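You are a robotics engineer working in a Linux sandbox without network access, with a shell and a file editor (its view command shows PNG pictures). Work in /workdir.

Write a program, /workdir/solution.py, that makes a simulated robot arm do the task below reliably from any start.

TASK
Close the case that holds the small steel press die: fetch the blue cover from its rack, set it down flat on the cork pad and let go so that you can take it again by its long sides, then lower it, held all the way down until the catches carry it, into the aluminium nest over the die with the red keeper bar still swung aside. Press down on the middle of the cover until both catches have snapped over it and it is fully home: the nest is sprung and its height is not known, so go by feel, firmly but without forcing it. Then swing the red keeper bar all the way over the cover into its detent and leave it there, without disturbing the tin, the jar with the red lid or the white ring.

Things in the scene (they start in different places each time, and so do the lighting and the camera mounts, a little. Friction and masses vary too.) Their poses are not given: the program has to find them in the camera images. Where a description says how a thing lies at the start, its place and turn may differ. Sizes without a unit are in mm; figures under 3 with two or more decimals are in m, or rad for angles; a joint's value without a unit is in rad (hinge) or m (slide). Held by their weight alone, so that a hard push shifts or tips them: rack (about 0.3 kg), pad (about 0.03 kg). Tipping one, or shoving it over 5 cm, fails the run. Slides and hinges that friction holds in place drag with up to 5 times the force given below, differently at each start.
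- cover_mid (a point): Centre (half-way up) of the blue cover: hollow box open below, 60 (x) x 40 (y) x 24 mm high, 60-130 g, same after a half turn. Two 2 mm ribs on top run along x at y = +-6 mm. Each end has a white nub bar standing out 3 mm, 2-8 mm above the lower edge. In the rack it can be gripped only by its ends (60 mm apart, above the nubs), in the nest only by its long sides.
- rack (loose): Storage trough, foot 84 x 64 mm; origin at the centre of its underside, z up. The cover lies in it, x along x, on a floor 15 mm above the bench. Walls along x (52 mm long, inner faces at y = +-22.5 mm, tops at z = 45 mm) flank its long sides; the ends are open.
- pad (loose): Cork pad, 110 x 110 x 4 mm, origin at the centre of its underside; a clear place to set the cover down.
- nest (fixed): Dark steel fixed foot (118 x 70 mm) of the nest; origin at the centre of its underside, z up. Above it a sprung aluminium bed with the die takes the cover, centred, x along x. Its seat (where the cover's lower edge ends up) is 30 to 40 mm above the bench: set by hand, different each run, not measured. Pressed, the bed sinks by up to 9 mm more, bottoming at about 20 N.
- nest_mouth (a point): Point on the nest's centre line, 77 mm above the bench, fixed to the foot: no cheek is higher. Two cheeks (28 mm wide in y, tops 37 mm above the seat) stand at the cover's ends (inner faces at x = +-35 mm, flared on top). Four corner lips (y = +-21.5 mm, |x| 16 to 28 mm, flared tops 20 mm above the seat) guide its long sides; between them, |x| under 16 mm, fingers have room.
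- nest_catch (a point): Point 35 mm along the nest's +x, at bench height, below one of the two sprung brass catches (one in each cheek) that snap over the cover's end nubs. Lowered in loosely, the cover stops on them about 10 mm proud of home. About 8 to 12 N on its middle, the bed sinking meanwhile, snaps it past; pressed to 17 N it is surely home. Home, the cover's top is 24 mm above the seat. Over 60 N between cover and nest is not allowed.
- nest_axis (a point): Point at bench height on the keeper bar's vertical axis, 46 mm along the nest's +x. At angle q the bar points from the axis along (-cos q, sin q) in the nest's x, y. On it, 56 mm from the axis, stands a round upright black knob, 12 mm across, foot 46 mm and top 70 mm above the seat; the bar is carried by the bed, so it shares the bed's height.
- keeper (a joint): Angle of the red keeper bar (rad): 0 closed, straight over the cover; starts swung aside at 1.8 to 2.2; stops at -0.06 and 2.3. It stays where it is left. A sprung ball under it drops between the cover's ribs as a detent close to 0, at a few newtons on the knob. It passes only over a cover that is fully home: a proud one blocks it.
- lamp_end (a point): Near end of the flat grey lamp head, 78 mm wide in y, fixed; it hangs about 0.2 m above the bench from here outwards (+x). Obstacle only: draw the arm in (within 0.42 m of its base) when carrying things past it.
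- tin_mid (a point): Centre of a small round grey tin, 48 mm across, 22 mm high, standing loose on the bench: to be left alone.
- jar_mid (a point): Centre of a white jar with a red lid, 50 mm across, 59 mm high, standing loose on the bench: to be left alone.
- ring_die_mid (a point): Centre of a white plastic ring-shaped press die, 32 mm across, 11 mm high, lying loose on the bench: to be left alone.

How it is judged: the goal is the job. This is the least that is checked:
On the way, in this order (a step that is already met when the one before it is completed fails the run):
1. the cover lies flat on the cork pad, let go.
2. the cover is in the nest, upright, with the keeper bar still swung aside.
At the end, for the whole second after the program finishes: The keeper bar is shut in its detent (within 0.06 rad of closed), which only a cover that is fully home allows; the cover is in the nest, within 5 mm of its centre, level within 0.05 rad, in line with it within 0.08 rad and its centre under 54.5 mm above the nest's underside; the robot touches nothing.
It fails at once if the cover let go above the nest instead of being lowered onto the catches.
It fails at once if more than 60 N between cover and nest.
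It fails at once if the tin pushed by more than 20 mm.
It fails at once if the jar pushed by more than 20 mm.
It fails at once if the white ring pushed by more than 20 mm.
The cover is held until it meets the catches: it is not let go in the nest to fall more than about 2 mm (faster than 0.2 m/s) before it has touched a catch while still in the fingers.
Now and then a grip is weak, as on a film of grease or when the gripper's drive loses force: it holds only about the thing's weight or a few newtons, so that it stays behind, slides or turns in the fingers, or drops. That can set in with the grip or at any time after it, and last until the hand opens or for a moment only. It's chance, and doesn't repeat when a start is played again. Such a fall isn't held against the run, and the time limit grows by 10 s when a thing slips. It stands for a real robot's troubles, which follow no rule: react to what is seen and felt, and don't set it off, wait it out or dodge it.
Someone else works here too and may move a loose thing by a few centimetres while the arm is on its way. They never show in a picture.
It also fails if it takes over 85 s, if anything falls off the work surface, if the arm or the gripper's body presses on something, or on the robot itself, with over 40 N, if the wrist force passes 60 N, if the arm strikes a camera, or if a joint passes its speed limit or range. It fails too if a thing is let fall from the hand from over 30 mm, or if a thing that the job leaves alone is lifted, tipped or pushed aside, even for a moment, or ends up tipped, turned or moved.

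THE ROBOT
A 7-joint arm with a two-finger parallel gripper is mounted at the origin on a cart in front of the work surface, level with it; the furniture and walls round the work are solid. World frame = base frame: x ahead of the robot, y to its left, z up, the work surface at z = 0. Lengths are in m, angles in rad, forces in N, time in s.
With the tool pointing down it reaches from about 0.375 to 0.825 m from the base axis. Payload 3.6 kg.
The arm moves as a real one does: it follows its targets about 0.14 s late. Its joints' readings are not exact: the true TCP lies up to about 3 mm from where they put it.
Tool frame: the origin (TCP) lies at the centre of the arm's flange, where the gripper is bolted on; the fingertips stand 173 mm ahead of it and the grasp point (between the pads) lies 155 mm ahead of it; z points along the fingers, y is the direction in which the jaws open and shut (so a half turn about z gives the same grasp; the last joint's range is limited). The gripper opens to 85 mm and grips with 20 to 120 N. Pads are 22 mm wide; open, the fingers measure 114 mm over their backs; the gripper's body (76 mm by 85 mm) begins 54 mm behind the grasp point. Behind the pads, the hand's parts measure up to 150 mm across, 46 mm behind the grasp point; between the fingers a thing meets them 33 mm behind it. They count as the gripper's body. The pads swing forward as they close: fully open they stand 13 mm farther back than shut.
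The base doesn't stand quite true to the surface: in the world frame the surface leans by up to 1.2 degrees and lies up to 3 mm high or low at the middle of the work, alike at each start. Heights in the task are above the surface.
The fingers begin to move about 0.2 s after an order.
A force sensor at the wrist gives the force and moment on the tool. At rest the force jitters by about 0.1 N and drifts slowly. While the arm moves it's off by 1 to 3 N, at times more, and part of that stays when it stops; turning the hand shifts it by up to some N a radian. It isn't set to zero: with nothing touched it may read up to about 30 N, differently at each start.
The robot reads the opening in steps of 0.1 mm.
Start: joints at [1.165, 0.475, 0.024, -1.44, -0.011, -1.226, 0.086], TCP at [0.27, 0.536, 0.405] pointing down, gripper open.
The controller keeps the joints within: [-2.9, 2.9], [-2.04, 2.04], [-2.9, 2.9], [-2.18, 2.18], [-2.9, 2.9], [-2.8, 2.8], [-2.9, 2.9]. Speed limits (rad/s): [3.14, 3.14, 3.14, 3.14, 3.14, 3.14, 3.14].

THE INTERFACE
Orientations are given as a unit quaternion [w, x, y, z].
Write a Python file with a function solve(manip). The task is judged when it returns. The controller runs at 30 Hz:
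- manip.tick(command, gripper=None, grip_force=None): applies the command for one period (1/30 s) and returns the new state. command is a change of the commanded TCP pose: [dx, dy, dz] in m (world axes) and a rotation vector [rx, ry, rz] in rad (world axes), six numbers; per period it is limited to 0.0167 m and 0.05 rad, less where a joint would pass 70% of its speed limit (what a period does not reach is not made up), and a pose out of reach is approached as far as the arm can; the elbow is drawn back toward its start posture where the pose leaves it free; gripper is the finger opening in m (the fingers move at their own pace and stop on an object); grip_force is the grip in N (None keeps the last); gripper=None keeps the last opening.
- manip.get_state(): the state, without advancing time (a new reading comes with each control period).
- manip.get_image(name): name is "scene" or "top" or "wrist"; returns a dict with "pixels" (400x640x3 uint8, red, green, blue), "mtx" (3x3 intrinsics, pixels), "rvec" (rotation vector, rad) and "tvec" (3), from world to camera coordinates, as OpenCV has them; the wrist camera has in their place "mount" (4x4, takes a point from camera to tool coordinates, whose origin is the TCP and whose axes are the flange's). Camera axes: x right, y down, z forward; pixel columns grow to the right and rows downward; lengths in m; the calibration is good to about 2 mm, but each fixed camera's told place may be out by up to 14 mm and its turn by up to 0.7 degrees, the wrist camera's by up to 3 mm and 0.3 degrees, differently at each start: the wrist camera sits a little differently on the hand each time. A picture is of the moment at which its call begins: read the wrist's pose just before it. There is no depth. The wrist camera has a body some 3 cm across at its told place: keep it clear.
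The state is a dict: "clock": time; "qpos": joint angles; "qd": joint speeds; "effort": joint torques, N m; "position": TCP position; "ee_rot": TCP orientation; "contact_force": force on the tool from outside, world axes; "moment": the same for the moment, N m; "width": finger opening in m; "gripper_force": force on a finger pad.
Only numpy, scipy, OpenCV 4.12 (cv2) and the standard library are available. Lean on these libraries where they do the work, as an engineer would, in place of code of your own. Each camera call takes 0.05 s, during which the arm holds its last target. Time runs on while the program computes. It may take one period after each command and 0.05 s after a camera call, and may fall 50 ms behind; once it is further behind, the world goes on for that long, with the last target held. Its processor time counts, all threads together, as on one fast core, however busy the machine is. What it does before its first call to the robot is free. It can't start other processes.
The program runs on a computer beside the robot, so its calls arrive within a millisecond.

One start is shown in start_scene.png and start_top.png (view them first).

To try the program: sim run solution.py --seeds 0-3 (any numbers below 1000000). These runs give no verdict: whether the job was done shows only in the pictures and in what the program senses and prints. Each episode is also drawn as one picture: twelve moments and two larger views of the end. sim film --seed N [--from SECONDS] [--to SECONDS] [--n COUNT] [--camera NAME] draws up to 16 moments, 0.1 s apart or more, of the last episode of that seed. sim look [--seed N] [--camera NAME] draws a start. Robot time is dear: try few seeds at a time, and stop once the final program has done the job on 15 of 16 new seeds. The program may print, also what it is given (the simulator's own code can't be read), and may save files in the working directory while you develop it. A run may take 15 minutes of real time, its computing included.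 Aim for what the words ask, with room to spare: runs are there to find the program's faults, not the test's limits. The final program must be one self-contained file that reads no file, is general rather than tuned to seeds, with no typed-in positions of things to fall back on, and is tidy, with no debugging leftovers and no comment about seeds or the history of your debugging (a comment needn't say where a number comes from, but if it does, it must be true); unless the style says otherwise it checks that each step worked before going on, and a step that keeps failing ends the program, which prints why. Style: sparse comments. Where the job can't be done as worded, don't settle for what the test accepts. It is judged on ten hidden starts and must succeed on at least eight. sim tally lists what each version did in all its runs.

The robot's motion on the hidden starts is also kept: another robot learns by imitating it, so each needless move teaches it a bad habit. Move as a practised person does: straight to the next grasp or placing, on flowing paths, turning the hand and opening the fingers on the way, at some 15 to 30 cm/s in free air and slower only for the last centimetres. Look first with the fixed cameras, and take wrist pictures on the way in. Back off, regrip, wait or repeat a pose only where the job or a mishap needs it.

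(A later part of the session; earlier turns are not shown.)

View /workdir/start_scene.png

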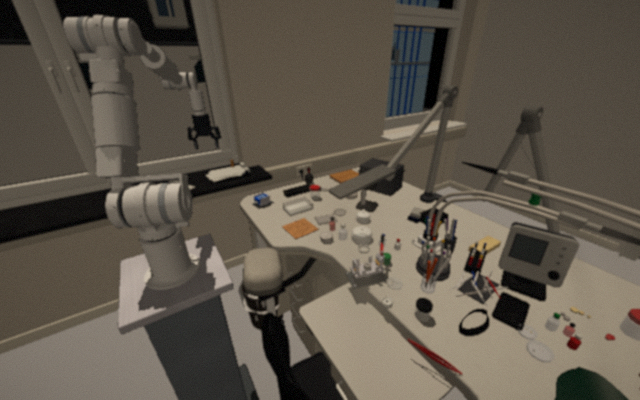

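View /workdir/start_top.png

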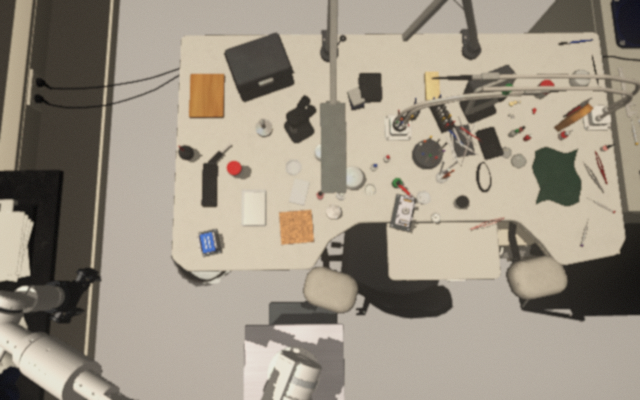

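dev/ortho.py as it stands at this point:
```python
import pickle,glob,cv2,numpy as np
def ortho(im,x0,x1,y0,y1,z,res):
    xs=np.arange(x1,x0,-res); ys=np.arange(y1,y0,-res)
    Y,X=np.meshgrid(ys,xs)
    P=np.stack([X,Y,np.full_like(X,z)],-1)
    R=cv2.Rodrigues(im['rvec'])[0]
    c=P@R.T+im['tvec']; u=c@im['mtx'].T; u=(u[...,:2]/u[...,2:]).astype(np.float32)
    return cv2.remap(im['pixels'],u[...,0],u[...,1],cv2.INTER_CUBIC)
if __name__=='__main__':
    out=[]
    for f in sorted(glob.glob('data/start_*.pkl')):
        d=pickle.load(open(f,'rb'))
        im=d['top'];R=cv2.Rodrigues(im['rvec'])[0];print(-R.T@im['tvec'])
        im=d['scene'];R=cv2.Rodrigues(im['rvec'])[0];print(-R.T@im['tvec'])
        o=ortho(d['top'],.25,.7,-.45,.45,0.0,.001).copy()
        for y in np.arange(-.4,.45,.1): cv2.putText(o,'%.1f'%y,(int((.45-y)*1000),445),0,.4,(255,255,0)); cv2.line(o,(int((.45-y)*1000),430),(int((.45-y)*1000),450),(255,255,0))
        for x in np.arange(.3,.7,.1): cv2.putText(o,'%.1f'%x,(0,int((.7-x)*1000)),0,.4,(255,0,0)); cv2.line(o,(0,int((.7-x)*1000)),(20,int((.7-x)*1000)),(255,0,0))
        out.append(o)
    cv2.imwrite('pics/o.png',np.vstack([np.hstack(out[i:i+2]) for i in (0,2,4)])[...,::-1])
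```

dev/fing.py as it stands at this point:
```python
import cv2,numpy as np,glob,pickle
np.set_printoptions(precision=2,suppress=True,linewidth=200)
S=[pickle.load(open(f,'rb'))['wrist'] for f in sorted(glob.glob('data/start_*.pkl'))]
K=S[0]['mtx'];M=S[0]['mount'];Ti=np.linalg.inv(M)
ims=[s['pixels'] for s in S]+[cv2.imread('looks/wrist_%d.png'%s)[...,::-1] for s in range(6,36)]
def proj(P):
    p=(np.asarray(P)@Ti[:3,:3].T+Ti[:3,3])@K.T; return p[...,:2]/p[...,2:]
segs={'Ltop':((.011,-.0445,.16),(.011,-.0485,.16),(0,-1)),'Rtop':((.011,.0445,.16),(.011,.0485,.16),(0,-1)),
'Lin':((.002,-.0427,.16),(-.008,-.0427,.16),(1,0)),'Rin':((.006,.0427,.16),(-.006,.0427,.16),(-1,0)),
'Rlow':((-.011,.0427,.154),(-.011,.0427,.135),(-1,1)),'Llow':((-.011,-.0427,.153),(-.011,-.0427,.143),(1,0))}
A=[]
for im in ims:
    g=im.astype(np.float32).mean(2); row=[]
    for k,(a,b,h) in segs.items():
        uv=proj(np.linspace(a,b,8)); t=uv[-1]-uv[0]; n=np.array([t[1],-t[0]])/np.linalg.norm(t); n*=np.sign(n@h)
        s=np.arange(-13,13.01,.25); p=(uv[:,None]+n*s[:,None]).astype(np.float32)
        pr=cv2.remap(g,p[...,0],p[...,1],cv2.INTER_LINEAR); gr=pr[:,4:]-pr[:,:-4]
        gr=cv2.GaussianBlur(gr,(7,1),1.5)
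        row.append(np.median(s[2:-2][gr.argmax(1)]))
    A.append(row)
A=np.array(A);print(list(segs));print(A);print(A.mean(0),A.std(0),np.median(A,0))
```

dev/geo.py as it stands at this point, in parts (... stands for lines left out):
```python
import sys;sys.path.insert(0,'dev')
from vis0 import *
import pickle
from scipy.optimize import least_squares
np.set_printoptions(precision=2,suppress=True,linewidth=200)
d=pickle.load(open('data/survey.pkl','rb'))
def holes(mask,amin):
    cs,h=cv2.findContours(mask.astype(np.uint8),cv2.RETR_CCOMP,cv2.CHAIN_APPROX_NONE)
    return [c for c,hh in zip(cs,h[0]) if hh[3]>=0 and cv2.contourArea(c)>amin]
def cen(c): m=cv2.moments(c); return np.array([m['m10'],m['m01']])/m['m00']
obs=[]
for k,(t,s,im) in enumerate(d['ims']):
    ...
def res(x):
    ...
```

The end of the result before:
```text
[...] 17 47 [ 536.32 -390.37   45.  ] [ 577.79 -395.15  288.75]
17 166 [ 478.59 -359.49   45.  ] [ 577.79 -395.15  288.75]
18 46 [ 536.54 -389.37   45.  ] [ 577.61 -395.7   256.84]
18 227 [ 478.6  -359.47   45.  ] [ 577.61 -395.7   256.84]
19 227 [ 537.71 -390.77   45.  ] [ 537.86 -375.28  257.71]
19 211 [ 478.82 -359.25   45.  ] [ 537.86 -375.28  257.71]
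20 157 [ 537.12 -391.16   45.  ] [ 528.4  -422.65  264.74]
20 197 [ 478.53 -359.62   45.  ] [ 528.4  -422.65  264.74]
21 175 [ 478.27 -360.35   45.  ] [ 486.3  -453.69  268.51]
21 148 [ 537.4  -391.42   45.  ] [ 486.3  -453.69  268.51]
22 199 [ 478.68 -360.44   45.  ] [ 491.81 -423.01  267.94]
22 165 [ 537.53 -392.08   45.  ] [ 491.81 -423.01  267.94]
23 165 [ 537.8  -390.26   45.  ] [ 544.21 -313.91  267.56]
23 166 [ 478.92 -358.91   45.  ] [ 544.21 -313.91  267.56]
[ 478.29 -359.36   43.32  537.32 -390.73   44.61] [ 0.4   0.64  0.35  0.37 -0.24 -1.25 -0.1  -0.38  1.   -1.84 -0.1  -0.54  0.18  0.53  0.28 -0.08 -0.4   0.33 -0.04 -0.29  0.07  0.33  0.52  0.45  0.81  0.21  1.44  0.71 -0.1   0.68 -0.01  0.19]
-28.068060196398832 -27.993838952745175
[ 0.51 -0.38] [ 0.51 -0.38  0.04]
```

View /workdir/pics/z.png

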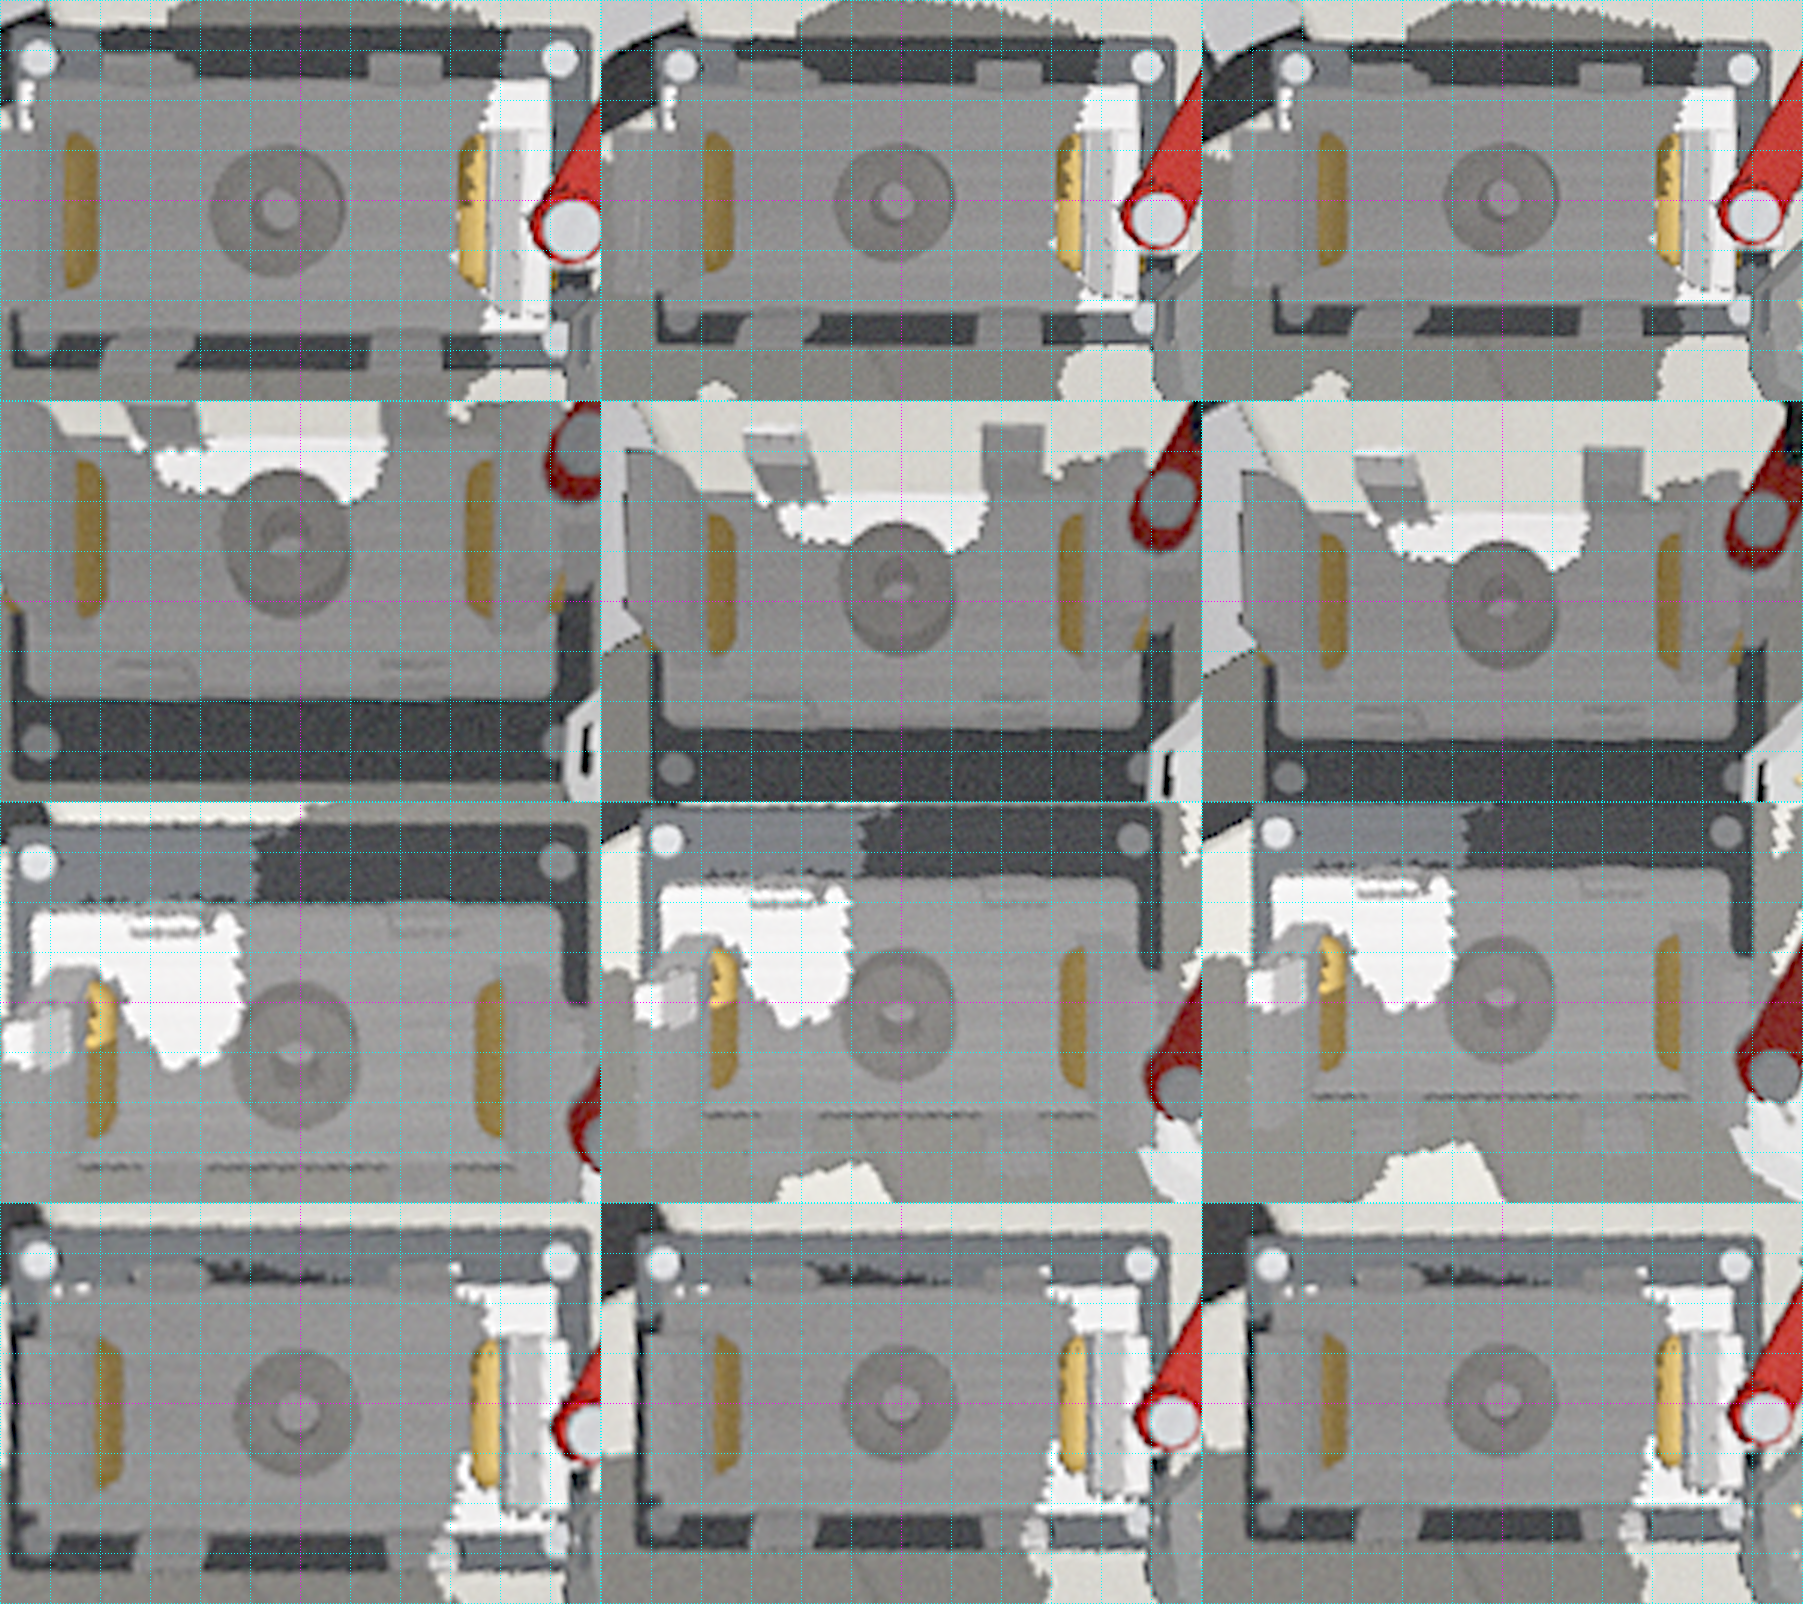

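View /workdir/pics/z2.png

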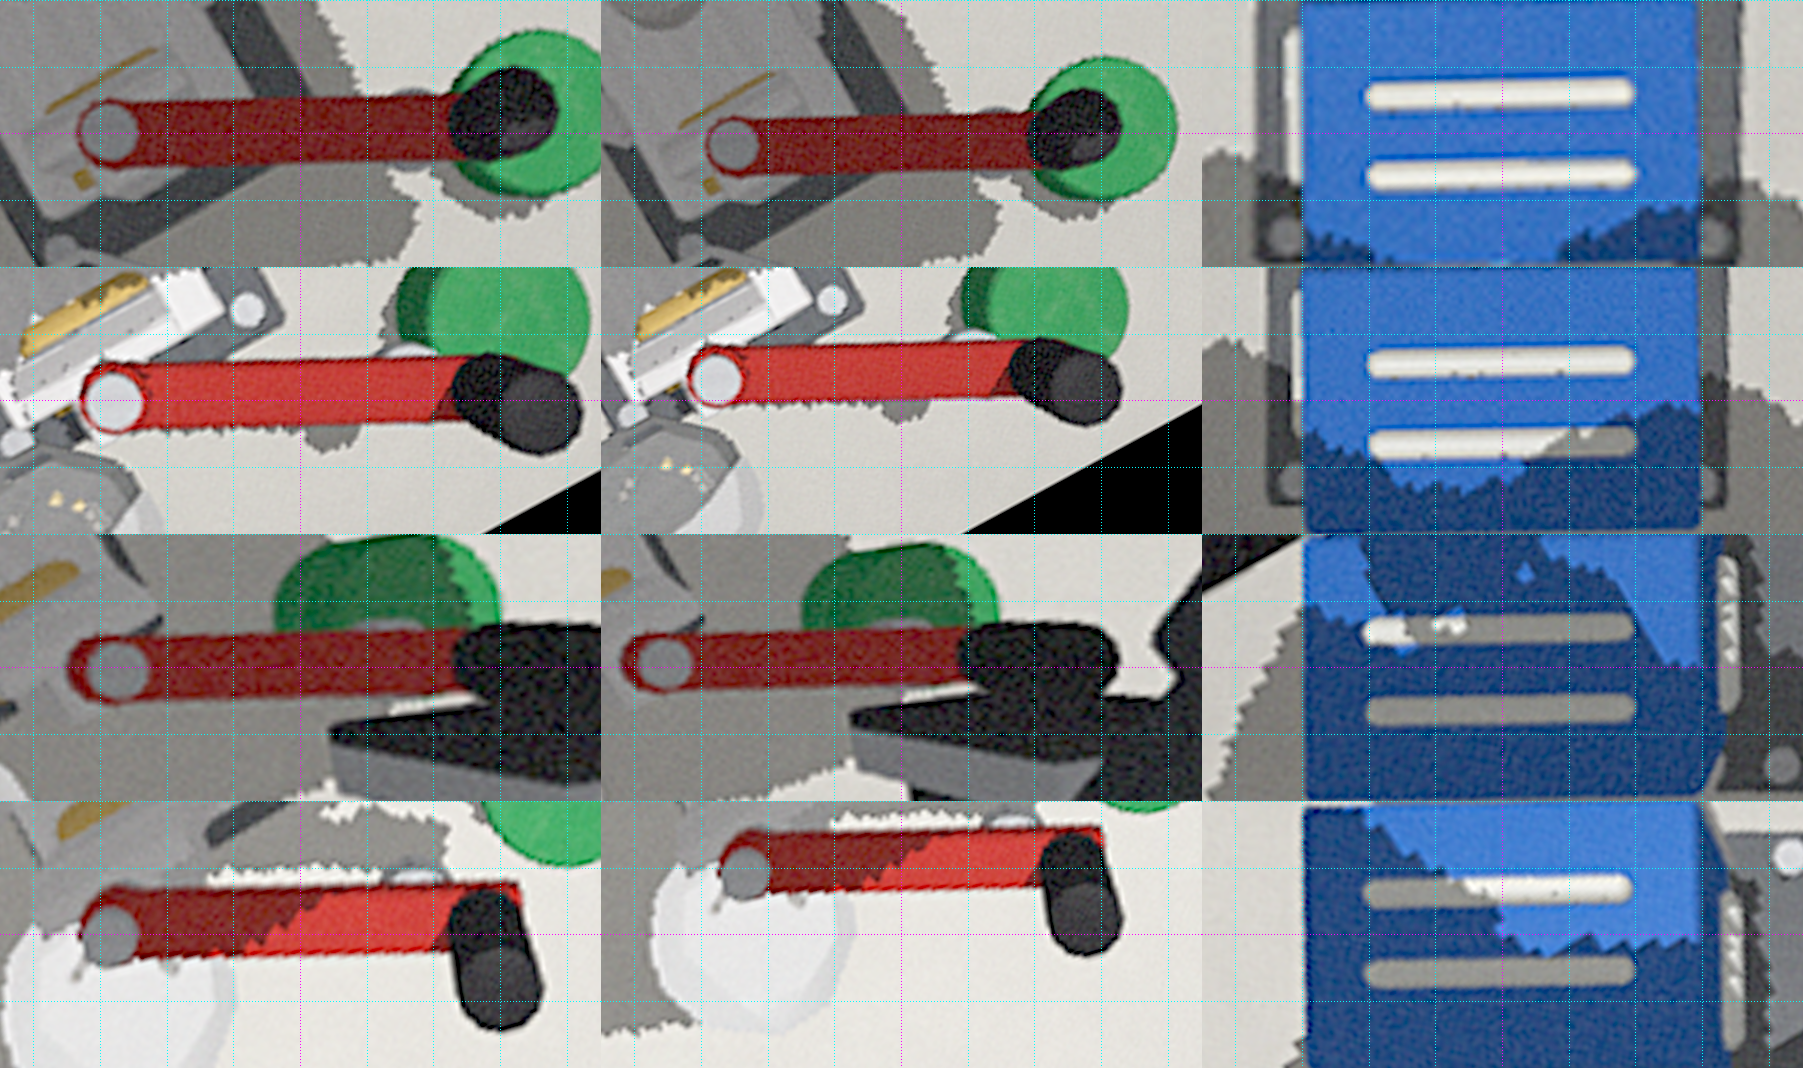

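```bash
cd /workdir; cat > solution.py <<'E'
"""Close the die case: cover from rack to pad, regrip, into the nest, press home, shut the keeper.

All poses are in the bench frame (z = 0 on the surface). A hand pose is (x, y, z, yaw) of the
point where the shut fingertips stand, with the tool pointing down.
"""
import cv2
import numpy as np
from scipy.optimize import least_squares
from scipy.spatial.transform import Rotation

cv2.setNumThreads(1)


def frame(position=(0, 0, 0), rotvec=(0, 0, 0)):
    T = np.eye(4)
    T[:3, :3] = Rotation.from_rotvec(rotvec).as_matrix()
    T[:3, 3] = position
    return T


def flat(x, y, z, yaw):
    return frame((x, y, z), (0, 0, yaw))


def apply(T, points):
    return np.asarray(points) @ T[:3, :3].T + T[:3, 3]


def yaw_of(T):
    return np.arctan2(T[1, 0], T[0, 0])


def tilt_of(T):
    return np.arccos(np.clip(T[2, 2], -1, 1))


def nearest(angle, to, period=2 * np.pi):
    return angle + period * np.round((to - angle) / period)


def capped(vector, limit):
    return vector * min(1.0, limit / (np.linalg.norm(vector) + 1e-12))


def ease(u):
    u = np.clip(u, 0, 1)
    return u * u * (3 - 2 * u)


DT = 1 / 30
BENCH = frame((0, 0, 0.0045), (0.0156, 0.0019, 0))  # lean and height of the surface, by touch
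FLANGE = frame((0, 0, 0.173), (np.pi, 0, 0))        # the TCP, seen from the hand pose
START_TARGET = frame((0.270, 0.536, 0.405), (0, 0, 1.104)) @ frame(rotvec=(np.pi, 0, 0))

COVER = np.array([0.030, 0.020, 0.012])  # half sizes
RACK_FLOOR, RACK_TOP, PAD_TOP, PAD_HALF = 0.015, 0.045, 0.004, 0.055
LAMP_HEIGHT, LAMP_HALF, DRAWN_IN = 0.2, 0.039, 0.41
# The nest's frame lies on its seat.
MEAN_SEAT, PROUD, CHEEK_TOP, KNOB_TOP = 0.035, 0.010, 0.037, 0.070
AXIS_X, KNOB_ARM, BAR_MID = 0.046, 0.056, 0.043

SPEED, ACCEL, TURN_RATE = 0.27, 0.8, 1.2
GRIP_FORCE, PRESS_FORCE = 50.0, 18.5
ENDS, SIDES = 0, 1  # the cover's axis that lies between the jaws
TRIES = 4


class Failure(Exception):
    """The job cannot go on."""


class Mishap(Exception):
    """A step went wrong and may be tried again."""


# ---------------------------------------------------------------- vision

def blueness(rgb):
    return (rgb[..., 2] - rgb[..., 0]) / (rgb[..., 2] + rgb[..., 0] + 30)


def redness(rgb):
    return (rgb[..., 0] - rgb[..., 1]) / (rgb[..., 0] + rgb[..., 1] + 30)


def brassiness(rgb):
    return (rgb[..., 1] - rgb[..., 2]) / (rgb[..., 1] + rgb[..., 2] + 30)


def darkness(rgb):
    return -np.log(rgb.mean(-1) + 30)


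class View:
    """A picture and the pose of the camera that took it."""

    def __init__(self, image, camera):
        self.rgb = image["pixels"].astype(np.float32)
        self.K, self.camera, self.eye = image["mtx"], camera, camera[:3, 3]

    def sample(self, points):
        q = apply(np.linalg.inv(self.camera), points) @ self.K.T
        uv = (q[..., :2] / np.maximum(q[..., 2:], 1e-3)).astype(np.float32)
        return cv2.remap(self.rgb, uv, None, cv2.INTER_LINEAR)

    def plan(self, centre, half, z, cell):
        return Plan(self, centre, half, z, cell)

    def edges(self, T, outline, colour, reach, contrast):
        """Find the outline's points where `colour` falls off; each gives a plane it lies in.

        Rows of the result: point in the model, plane normal, plane offset, metres per pixel.
        """
        points, along, outward, radius = outline[:, :3], outline[:, 3:6], outline[:, 6:9], outline[:, 9]
        at = apply(T, points)
        normal = np.cross(along @ T[:3, :3].T, at - self.eye)
        side = np.sign(np.sum(normal * (outward @ T[:3, :3].T), axis=1))
        normal *= (side / np.linalg.norm(normal, axis=1))[:, None]
        pixel = (at - self.eye) @ self.camera[:3, 2] / self.K[0, 0]
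        steps = np.arange(-reach - 1, reach + 1.01, 0.25)
        offsets = radius[:, None] + pixel[:, None] * steps
        profile = colour(self.sample(at[:, None] + normal[:, None] * offsets[..., None]))
        fall = cv2.GaussianBlur(profile[:, :-8] - profile[:, 8:], (5, 1), 1)
        best = fall.argmax(axis=1)
        found = (fall.max(axis=1) > contrast) & (best > 0) & (best < fall.shape[1] - 1)
        offset = np.sum(normal * at, axis=1) + pixel * steps[4 + best]
        return np.column_stack([points, normal, offset, pixel])[found]


class Plan:
    """A view redrawn from straight above on a level plane; rows run along x, columns along y."""

    def __init__(self, view, centre, half, z, cell):
        hx, hy = np.broadcast_to(half, 2)
        x, y = np.meshgrid(np.arange(-hx, hx, cell), np.arange(-hy, hy, cell), indexing="ij")
        self.xy = np.dstack([x + centre[0], y + centre[1]])
        self.rgb = view.sample(np.dstack([self.xy, np.full_like(x, z)]))
        self.cell = cell

    def contrast(self, values, shape, size, yaw):
        """At each cell, the mean of `values` inside a shape less the mean in its border."""
        n = int(size / self.cell)
        x, y = np.mgrid[-n:n + 1, -n:n + 1] * self.cell
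        inside, around = shape(x * np.cos(yaw) + y * np.sin(yaw), y * np.cos(yaw) - x * np.sin(yaw))
        border = around & ~inside
        kernel = inside / inside.sum() - border / border.sum()
        return cv2.filter2D(values, -1, kernel.astype(np.float32))

    def best(self, score, yaws):
        maps = np.stack([score(yaw) for yaw in yaws])
        k, i, j = np.unravel_index(maps.argmax(), maps.shape)
        return self.xy[i, j], yaws[k], maps[k, i, j]

    def blobs(self, mask, least, most):
        """Point sets of the mask's patches whose area is in range."""
        count, labels, stats, _ = cv2.connectedComponentsWithStats(mask.astype(np.uint8), connectivity=4)
        return [self.xy[labels == i] for i in range(1, count)
                if least < stats[i, cv2.CC_STAT_AREA] * self.cell ** 2 < most]


def box(x, y, hx, hy):
    return (abs(x) < hx) & (abs(y) < hy)


def framed(hx, hy, border):
    return lambda x, y: (box(x, y, hx, hy), box(x, y, hx + border, hy + border))


def direction(points):
    vx, vy = cv2.fitLine(points.astype(np.float32), cv2.DIST_L2, 0, 0.01, 0.01)[:2, 0]
    return float(np.arctan2(vy, vx))


def line(start, end, outward, count, radius=0.0):
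    """Outline rows: point, direction of the edge, outward direction, radius of its rounding."""
    rest = np.r_[np.subtract(end, start), outward, radius]
    return np.hstack([np.linspace(start, end, count), np.tile(rest, (count, 1))])


def arc(centre, angles, radius, rounding=0.0):
    out = np.column_stack([np.cos(angles), np.sin(angles), np.zeros(len(angles))])
    return np.column_stack([centre + radius * out, np.cross((0, 0, 1), out), out, np.full(len(out), rounding)])


FINGERTIPS = np.vstack([part for s in (-1, 1) for part in (
    line((0.0092, s * 0.0450, 0.16), (0.0092, s * 0.0485, 0.16), (1, 0, 0), 6),
    line((0.003, s * 0.0431, 0.16), (-0.007, s * 0.0431, 0.16), (0, -s, 0), 8))])
RIBS = np.vstack([part for y in (-0.006, 0.006) for s in (-1, 1) for part in (
    line((-0.017, y, COVER[2]), (0.017, y, COVER[2]), (0, s, 0), 10, 0.002),
    arc((s * 0.018, y, COVER[2]), np.arccos(s) + np.linspace(-0.6, 0.6, 4), 0, 0.002))])
CATCHES = np.vstack([part for s in (-1, 1) for part in (
    line((s * 0.035, -0.008, 0.009), (s * 0.035, 0.008, 0.009), (-s, 0, 0), 8, 0.004),
    *(arc((s * 0.035, y, 0.009), np.arccos(-s) - s * np.sign(y) * np.linspace(0.7, 1.3, 5), 0, 0.004)
      for y in (-0.009, 0.009)))])
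PIVOT_CAP = arc((AXIS_X, 0, 0.047), np.linspace(0, 2 * np.pi, 24, endpoint=False), 0.0043)


def cover_outline(T, eye):
    """The cover's edges that form its silhouette from `eye`."""
    eye = apply(np.linalg.inv(T), eye)
    parts = []
    for a, b, c in ((0, 1, 2), (1, 2, 0), (2, 0, 1)):
        for sb, sc in ((1, 1), (1, -1), (-1, 1), (-1, -1)):
            if (sb * eye[b] > COVER[b]) != (sc * eye[c] > COVER[c]):
                out = sb * np.eye(3)[b] + sc * np.eye(3)[c]
                span = 0.85 * COVER * np.eye(3)[a]
                parts.append(line(out * COVER - span, out * COVER + span, out, int(COVER[a] * 400)))
    return np.vstack(parts)


def misfit(T, edges):
    return (np.sum(apply(T, edges[:, :3]) * edges[:, 3:6], axis=1) - edges[:, 6]) / edges[:, 7]


def fit(T, edges, spread):
    """Move T onto the edges; `spread` is how far it may be out along and about its own axes."""
    def residuals(u):
        step = u * spread
        return np.r_[misfit(T @ frame(step[:3], step[3:]), edges), 0.3 * u]

    step = least_squares(residuals, np.zeros(6), loss="soft_l1", f_scale=0.4, max_nfev=8, xtol=1e-2).x * spread
    return T @ frame(step[:3], step[3:])


def track_cover(view, T, spread):
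    """The cover's pose, if its edges are found close to T."""
    for reach in (4, 1.5):
        ribs = view.edges(T, RIBS, lambda rgb: -blueness(rgb), reach, 0.1)
        if len(ribs) < 0.5 * len(RIBS):
            return None
        sides = view.edges(T, cover_outline(T, view.eye), blueness, reach, 0.1)
        T = fit(T, np.vstack([ribs, sides]), spread)
    good = np.sum(abs(misfit(T, ribs)) < 1) > 0.6 * len(RIBS) and np.sum(abs(misfit(T, sides)) < 1) > 15
    return T if good else None


def find_cover(view, near, radius):
    """The upright cover somewhere round `near`, known by the two ribs in its blue top."""
    plan = view.plan(near, radius, near[2] + COVER[2], 0.001)
    blue = cv2.blur(blueness(plan.rgb), (2, 2))
    level = max(0.15, 0.55 * cv2.blur(blue, (9, 9)).max())
    ribs = [p for p in plan.blobs(blue < level, 60e-6, 400e-6) if np.ptp(p, axis=0).max() > 0.018]
    for i, a in enumerate(ribs):
        for b in ribs[:i]:
            gap = np.linalg.norm(a.mean(0) - b.mean(0))
            if 0.008 < gap < 0.018:
                # Their spacing tells how far off the guessed height is.
                seen = np.r_[(a.mean(0) + b.mean(0)) / 2, near[2] + COVER[2]]
                top = view.eye + (seen - view.eye) * 0.012 / gap
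                T = flat(*top[:2], top[2] - COVER[2], direction(np.vstack([a - a.mean(0), b - b.mean(0)])))
                return track_cover(view, T, (0.005, 0.005, 0.005, 0.05, 0.05, 0.1))
    return None


def find_pad(view, centre, half, cell):
    plan = view.plan(centre, half, PAD_TOP, cell)
    warm = -blueness(plan.rgb)
    hidden = (warm < -0.15) | (plan.rgb.max(-1) < 45)
    cork = (warm > np.median(warm[~hidden]) + 0.1) & (redness(plan.rgb) < 0.35) if (~hidden).any() else hidden
    vote = np.where(hidden, 0, np.where(cork, 1, -1)).astype(np.float32)
    shape = framed(PAD_HALF, PAD_HALF, 0.015)
    xy, yaw, score = plan.best(lambda a: plan.contrast(vote, shape, 0.1, a), np.radians(np.arange(0, 90, 10)))
    return flat(*xy, PAD_TOP, yaw) if score > 0.7 else None


def find_catches(view, near):
    """The nest's pose from its two brass catches, somewhere round `near`."""
    plan = view.plan(near[:2, 3], 0.08, near[2, 3] + 0.009, 0.001)
    brass = cv2.blur(brassiness(plan.rgb), (2, 2))
    spots = [p.mean(0) for p in plan.blobs(brass > np.median(brass) + 0.1, 35e-6, 220e-6)]
    for a in spots:
        for b in spots:
            yaw = nearest(np.arctan2(*(a - b)[::-1]), yaw_of(near))
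            if abs(np.linalg.norm(a - b) - 0.067) < 0.005 and abs(yaw - yaw_of(near)) < 0.4:
                return flat(*(a + b) / 2, near[2, 3], yaw)
    return None


def nest_edges(view, T, reach):
    return np.vstack([view.edges(T, CATCHES, brassiness, reach, 0.07),
                      view.edges(T, PIVOT_CAP, lambda rgb: -redness(rgb), reach, 0.1)])


def keeper_angle(view, nest):
    axis = apply(nest, (AXIS_X, 0, BAR_MID))
    plan = view.plan(axis, 0.05, axis[2], 0.0005)
    arm = plan.xy - axis[:2]
    radius = np.linalg.norm(arm, axis=-1)
    red = cv2.blur(redness(plan.rgb), (3, 3))
    bars = plan.blobs((red > max(0.15, red.max() / 2)) & (radius > 0.009) & (radius < 0.044), 200e-6, 600e-6)
    if not bars:
        return None
    bar = min(bars, key=lambda p: np.linalg.norm(p - axis[:2], axis=1).min())
    heading = nearest(direction(bar), np.arctan2(*(bar.mean(0) - axis[:2])[::-1]), np.pi)
    return nearest(np.pi + yaw_of(nest) - heading, 1.0)


WORK_AREA = (0.55, 0.0), (0.27, 0.57)  # centre and half sizes of the bench within reach


def spot_cover(top):
    plan = top.plan(*WORK_AREA, RACK_FLOOR + 2 * COVER[2], 0.004)
    blue, shape = blueness(plan.rgb), framed(*COVER[:2], 0.012)
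    xy, yaw, score = plan.best(lambda a: plan.contrast(blue, shape, 0.055, a), np.radians(np.arange(0, 180, 12)))
    return flat(*xy, RACK_FLOOR + COVER[2], yaw) if score > 0.12 else None


def spot_nest(top):
    """A bright bed in a dark foot, with the red bar swung aside from one end."""
    bed, bar = (top.plan(*WORK_AREA, z, 0.004) for z in (0.025, MEAN_SEAT + BAR_MID))
    light, red = -darkness(bed.rgb), redness(bar.rgb)

    def bed_shape(x, y):
        return box(x, y, 0.047, 0.021), box(x, y, 0.059, 0.035)

    def bar_shape(x, y):
        x, c, s = x - AXIS_X, -np.cos(2.0), np.sin(2.0)
        return framed(0.02, 0.008, 0.012)(x * c + y * s - 0.027, y * c - x * s)

    beds = {k: np.maximum(bed.contrast(light, bed_shape, 0.07, np.radians(k)), 0) for k in range(0, 180, 10)}
    xy, yaw, score = bed.best(lambda k: beds[k % 180] * bar.contrast(red, bar_shape, 0.11, np.radians(k)),
                              range(-180, 180, 10))
    return flat(*xy, MEAN_SEAT, np.radians(yaw)) if score > 0.005 else None


def spot_lamp(top):
    """The near end of a long, evenly grey strip."""
    plan = top.plan((0.6, 0), (0.3, 0.5), LAMP_HEIGHT, 0.004)

    def shape(x, y):
        return box(x - 0.09, y, 0.09, LAMP_HALF), box(x - 0.08, y, 0.1, LAMP_HALF + 0.016)

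    dark = darkness(plan.rgb)
    shade = np.minimum(dark, np.median(dark) + 0.4)
    xy, _, score = plan.best(lambda a: plan.contrast(shade, shape, 0.19, a), [0.0])
    return xy if score > 0.1 else None


def camera_shift(image):
    """How far the wrist camera sits from its told place, from where it sees the open fingertips."""
    view, T = View(image, image["mount"]), np.eye(4)
    for reach in (10, 3):
        edges = view.edges(T, FINGERTIPS, darkness, reach, 0.2)
        if len(edges) < len(FINGERTIPS) / 2:
            return np.zeros(3)
        T = fit(T, edges, (0.003, 0.003, 0.003, 1e-6, 1e-6, 1e-6))
    return -T[:3, 3]
E
cat > dev/t1.py <<'E'
import sys;sys.path.insert(0,'.');sys.path.insert(0,'dev')
from solution import *
import pickle,glob,time
np.set_printoptions(precision=2,suppress=True,linewidth=200)
def d(T): return None if T is None else np.r_[T[:3,3]*1e3,np.degrees(yaw_of(T)),np.degrees(tilt_of(T))]
def topv(im): return View(im,np.linalg.inv(frame(im['tvec'],im['rvec'])@BENCH))
S=[pickle.load(open(f,'rb')) for f in sorted(glob.glob('data/start_*.pkl'))]
tops=[s['top'] for s in S]+[dict(S[0]['top'],pixels=cv2.imread('looks/top_%d.png'%s)[...,::-1].copy()) for s in range(6,30)]
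o=[]
for im in tops:
    v=topv(im);t=time.process_time()
    c=spot_cover(v);p=find_pad(v,*WORK_AREA,.004);n=spot_nest(v);l=spot_lamp(v)
    print(d(c),d(p),d(n),l,round(time.process_time()-t,2))
    px=cv2.resize(im['pixels'],None,fx=2,fy=2,interpolation=cv2.INTER_CUBIC)
    def dr(T,P):
        if T is None: return
        q=apply(np.linalg.inv(v.camera),apply(T,P))@v.K.T; cv2.polylines(px,[((q[:,:2]/q[:,2:])*2+.5).round().astype(np.int32)],False,(0,255,0))
    R=lambda a,b,z:[(a,b,z),(-a,b,z),(-a,-b,z),(a,-b,z),(a,b,z)]
    dr(c,R(.03,.02,.012));dr(p,R(.055,.055,0));dr(n,R(.059,.035,-.027));dr(n,[(.046,0,.043),(.069,.051,.043)])
    if l is not None: dr(flat(l[0]+.05,l[1],.2,0),R(.05,.039,0))
    o.append(px[320:560,340:900])
cv2.imwrite('pics/o.png',np.vstack([np.hstack(o[i:i+3]) for i in range(0,30,3)])[...,::-1])
for s in S: print(camera_shift(s['wrist'])*1e3)
A=np.array([camera_shift(dict(S[0]['wrist'],pixels=cv2.imread('looks/wrist_%d.png'%s)[...,::-1].copy()))*1e3 for s in range(6,36)]);print(A.T,A.mean(0),A.std(0))
D=pickle.load(open('data/survey.pkl','rb'));sh=camera_shift(S[1]['wrist'])
def wv(k):
    t,s,im=D['ims'][k]
    return View(im,np.linalg.inv(BENCH)@frame(s['position'],Rotation.from_quat(s['ee_rot'],scalar_first=True).as_rotvec())@frame(sh)@im['mount'])
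for k in range(6):
    v=wv(k);t=time.process_time();print(k,d(find_cover(v,np.array([.43,.3,.027]),.09)),round(time.process_time()-t,3))
for k in (6,7,14,15,16):
    v=wv(k);t=time.process_time();print(k,d(find_pad(v,(.43,0),.13,.004)),round(time.process_time()-t,3))
for k in range(15,24):
    v=wv(k);t=time.process_time();T=find_catches(v,flat(.5,-.39,.035,-.5)); a=d(T)
    if T is not None:
        for reach in (4,2): e=nest_edges(v,T,reach);T=fit(T,e,(.003,.003,.004,1e-6,1e-6,.05))
        print(k,a,d(T),len(e),np.median(abs(misfit(T,e))),keeper_angle(v,T),round(time.process_time()-t,3))
E
OMP_NUM_THREADS=1 python3 dev/t1.py
```

View /workdir/pics/o.png

```text
[444.  10.  27.  12.   0.] [428. 258.   4.  10.   0.] [580. 230.  35. -60.   0.] [ 0.53 -0.11] 0.43
[432. 318.  27. 144.   0.] [428.  -2.   4.  30.   0.] [616. 222.  35. -60.   0.] [ 0.55 -0.13] 0.41
[ 500. -374.   27.  156.    0.] [440. -10.   4.  50.   0.] [672. 238.  35. 170.   0.] [ 0.55 -0.13] 0.4
[440. -58.  27.  12.   0.] [424. 222.   4.  30.   0.] [ 648.  222.   35. -180.    0.] [ 0.79 -0.26] 0.41
[ 500. -358.   27.  156.    0.] [416.   2.   4.  80.   0.] [ 588.  322.   35. -180.    0.] [ 0.53 -0.13] 0.38
[412. 322.  27.   0.   0.] [ 508. -350.    4.   60.    0.] [576. 214.  35. -50.   0.] [ 0.54 -0.13] 0.33
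[ 480. -310.   27.    0.    0.] [424. 278.   4.  20.   0.] [ 648.  230.   35. -180.    0.] [ 0.52 -0.12] 0.35
[456. 306.  27. 168.   0.] [428.  42.   4.  20.   0.] [ 652.  266.   35. -180.    0.] [ 0.52 -0.1 ] 0.35
[ 456. -274.   27.   36.    0.] [376. 282.   4.  60.   0.] [552. 226.  35. -70.   0.] [ 0.51 -0.12] 0.34
[440. 278.  27.  12.   0.] [396.  46.   4.  20.   0.] [676. 190.  35. 130.   0.] [ 0.52 -0.14] 0.34
[400. 354.  27.   0.   0.] [416.   6.   4.  20.   0.] [ 496. -338.   35.  -10.    0.] [ 0.52 -0.1 ] 0.34
[392. 242.  27.  12.   0.] [376.  22.   4.  40.   0.] [536. 218.  35. -60.   0.] [ 0.5  -0.13] 0.34
[448. 274.  27. 156.   0.] [400.  34.   4.  70.   0.] [604. 222.  35. -60.   0.] [ 0.51 -0.12] 0.34
[396. 310.  27. 156.   0.] [412. -14.   4.  60.   0.] [ 508. -354.   35.   10.    0.] [ 0.8  -0.25] 0.34
[372. -42.  27.   0.   0.] [392. 250.   4.   0.   0.] [532. 226.  35. -60.   0.] [ 0.5  -0.12] 0.37
[ 464. -238.   27.  168.    0.] [416. 266.   4.  80.   0.] [564. 214.  35. -60.   0.] [ 0.51 -0.13] 0.38
[440. 322.  27.  12.   0.] [420. -34.   4.  30.   0.] [592. 206.  35. -70.   0.] [ 0.52 -0.13] 0.37
[ 452. -406.   27.  168.    0.] [416. 302.   4.  10.   0.] [416.  34.  35.   0.   0.] [ 0.52 -0.13] 0.41
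[ 436. -414.   27.  168.    0.] [380. 254.   4.  80.   0.] [ 620.  218.   35. -180.    0.] [ 0.52 -0.13] 0.38
[416.  30.  27. 156.   0.] [412. 302.   4.   0.   0.] [ 468. -326.   35.  -10.    0.] [ 0.51 -0.12] 0.39
[ 456. -306.   27.   12.    0.] [440. 290.   4.  30.   0.] [556. 238.  35. -60.   0.] [ 0.51 -0.11] 0.4
[396. 306.  27. 168.   0.] [404.  -6.   4.  80.   0.] [ 456. -330.   35.  -20.    0.] [ 0.5  -0.12] 0.4
[380. 298.  27.  12.   0.] [ 444. -366.    4.   20.    0.] [644. 218.  35. 170.   0.] [ 0.49 -0.13] 0.39
[ 468. -282.   27.  144.    0.] [440.  38.   4.  70.   0.] [588. 234.  35. -70.   0.] [ 0.52 -0.11] 0.4
[ 440. -410.   27.  156.    0.] [412. -30.   4.  80.   0.] [600. 210.  35. -70.   0.] [ 0.52 -0.14] 0.41
[432. 346.  27. 168.   0.] [408.  10.   4.  20.   0.] [660. 238.  35. 170.   0.] [ 0.52 -0.12] 0.39
[416.  10.  27. 168.   0.] [412. 286.   4.  60.   0.] [ 624.  234.   35. -170.    0.] [ 0.51 -0.12] 0.41
[ 488. -330.   27.    0.    0.] [424.  22.   4.  70.   0.] [608. 230.  35. -70.   0.] [ 0.52 -0.11] 0.42
[420. -46.  27. 156.   0.] [380. 242.   4.  20.   0.] [ 488. -318.   35.    0.    0.] [ 0.52 -0.1 ] 0.41
[ 436. -278.   27.  156.    0.] [396. -26.   4.  80.   0.] [552. 214.  35. -60.   0.] [ 0.5  -0.12] 0.4
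[ 1.16  1.01 -0.03]
[ 1.71 -2.    0.25]
[ 2.15 -1.43 -0.49]
[-0.2  -1.11  0.88]
[-0.65 -1.11 -2.89]
[-2.16 -1.81 -1.6 ]
[[-0.11 -0.03  0.71  0.09  1.67  2.56 -0.97  0.04  1.43 -0.37  1.58 -1.95  1.79  0.67 -0.15 -1.13  0.87  0.86 -2.46  1.42  2.5  -0.2  -1.29  1.65  1.71 -1.76 -0.18 -2.61  1.86  1.92]
 [-1.91 -0.17  0.05 -2.28  0.89 -1.91 -0.8  -2.63 -1.74  1.67 -0.58 -0.56 -1.52  0.51 -1.16 -1.08 -1.39 -1.31  1.31  0.86 -0.4  -2.89  0.26 -1.26 -1.12 -3.17 -0.65 -1.13  0.14 -1.62]
 [ 1.81  0.53  0.56  0.27 -1.9  -1.19  1.44  0.85 -0.21  1.24  1.16  1.7   1.66 -0.33  0.69  0.69 -1.3   2.12 -1.36 -0.19  0.38 -1.35 -1.43  1.06 -1.83  0.19  1.06 -0.89  0.15 -2.49]] [ 0.34 -0.85  0.1 ] [1.43 1.19 1.24]
0 None 0.006
1 [421.39 315.    24.33 -30.13   2.11] 0.024
2 [421.41 314.81  25.26 -30.54   1.08] 0.026
3 [421.7  315.16  25.9  -30.34   2.  ] 0.023
4 [419.76 314.33  22.54 -30.92   3.42] 0.022
5 [421.38 316.88  22.03 -29.74   1.8 ] 0.027
6 [424.  -2.   4.  30.   0.] 0.014
7 [424.  -2.   4.  30.   0.] 0.013
14 [424.  -2.   4.  30.   0.] 0.014
15 [420.  -2.   4.  30.   0.] 0.012
16 [420.  -6.   4.  30.   0.] 0.012
16 [ 509.89 -373.7    35.    -27.91    0.  ] [ 509.26 -374.23   35.08  -28.06    0.  ] 60 0.20087573597970929 2.0786568295030707 0.025
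17 [ 508.65 -374.27   35.    -28.43    0.  ] [ 509.   -375.17   34.62  -27.99    0.  ] 54 0.24678174069664227 2.0747523622226027 0.03
19 [ 509.56 -374.4    35.    -28.04    0.  ] [ 509.18 -374.94   34.65  -28.12    0.  ] 60 0.2194997846893878 2.072259003609038 0.026
20 [ 509.32 -374.85   35.    -28.01    0.  ] [ 509.05 -375.7    34.75  -27.99    0.  ] 60 0.21593913599659278 2.073907427533698 0.023
21 [ 508.75 -375.97   35.    -27.97    0.  ] [ 508.34 -376.45   34.96  -27.93    0.  ] 60 0.12403303672184497 None 0.025
22 [ 508.72 -376.35   35.    -27.9     0.  ] [ 508.31 -376.65   34.32  -27.85    0.  ] 60 0.2312393669073658 2.0797718920218076 0.022
23 [ 508.76 -373.46   35.    -28.04    0.  ] [ 508.15 -374.22   34.44  -27.95    0.  ] 53 0.052932760834565704 2.08187166263024 0.022
```

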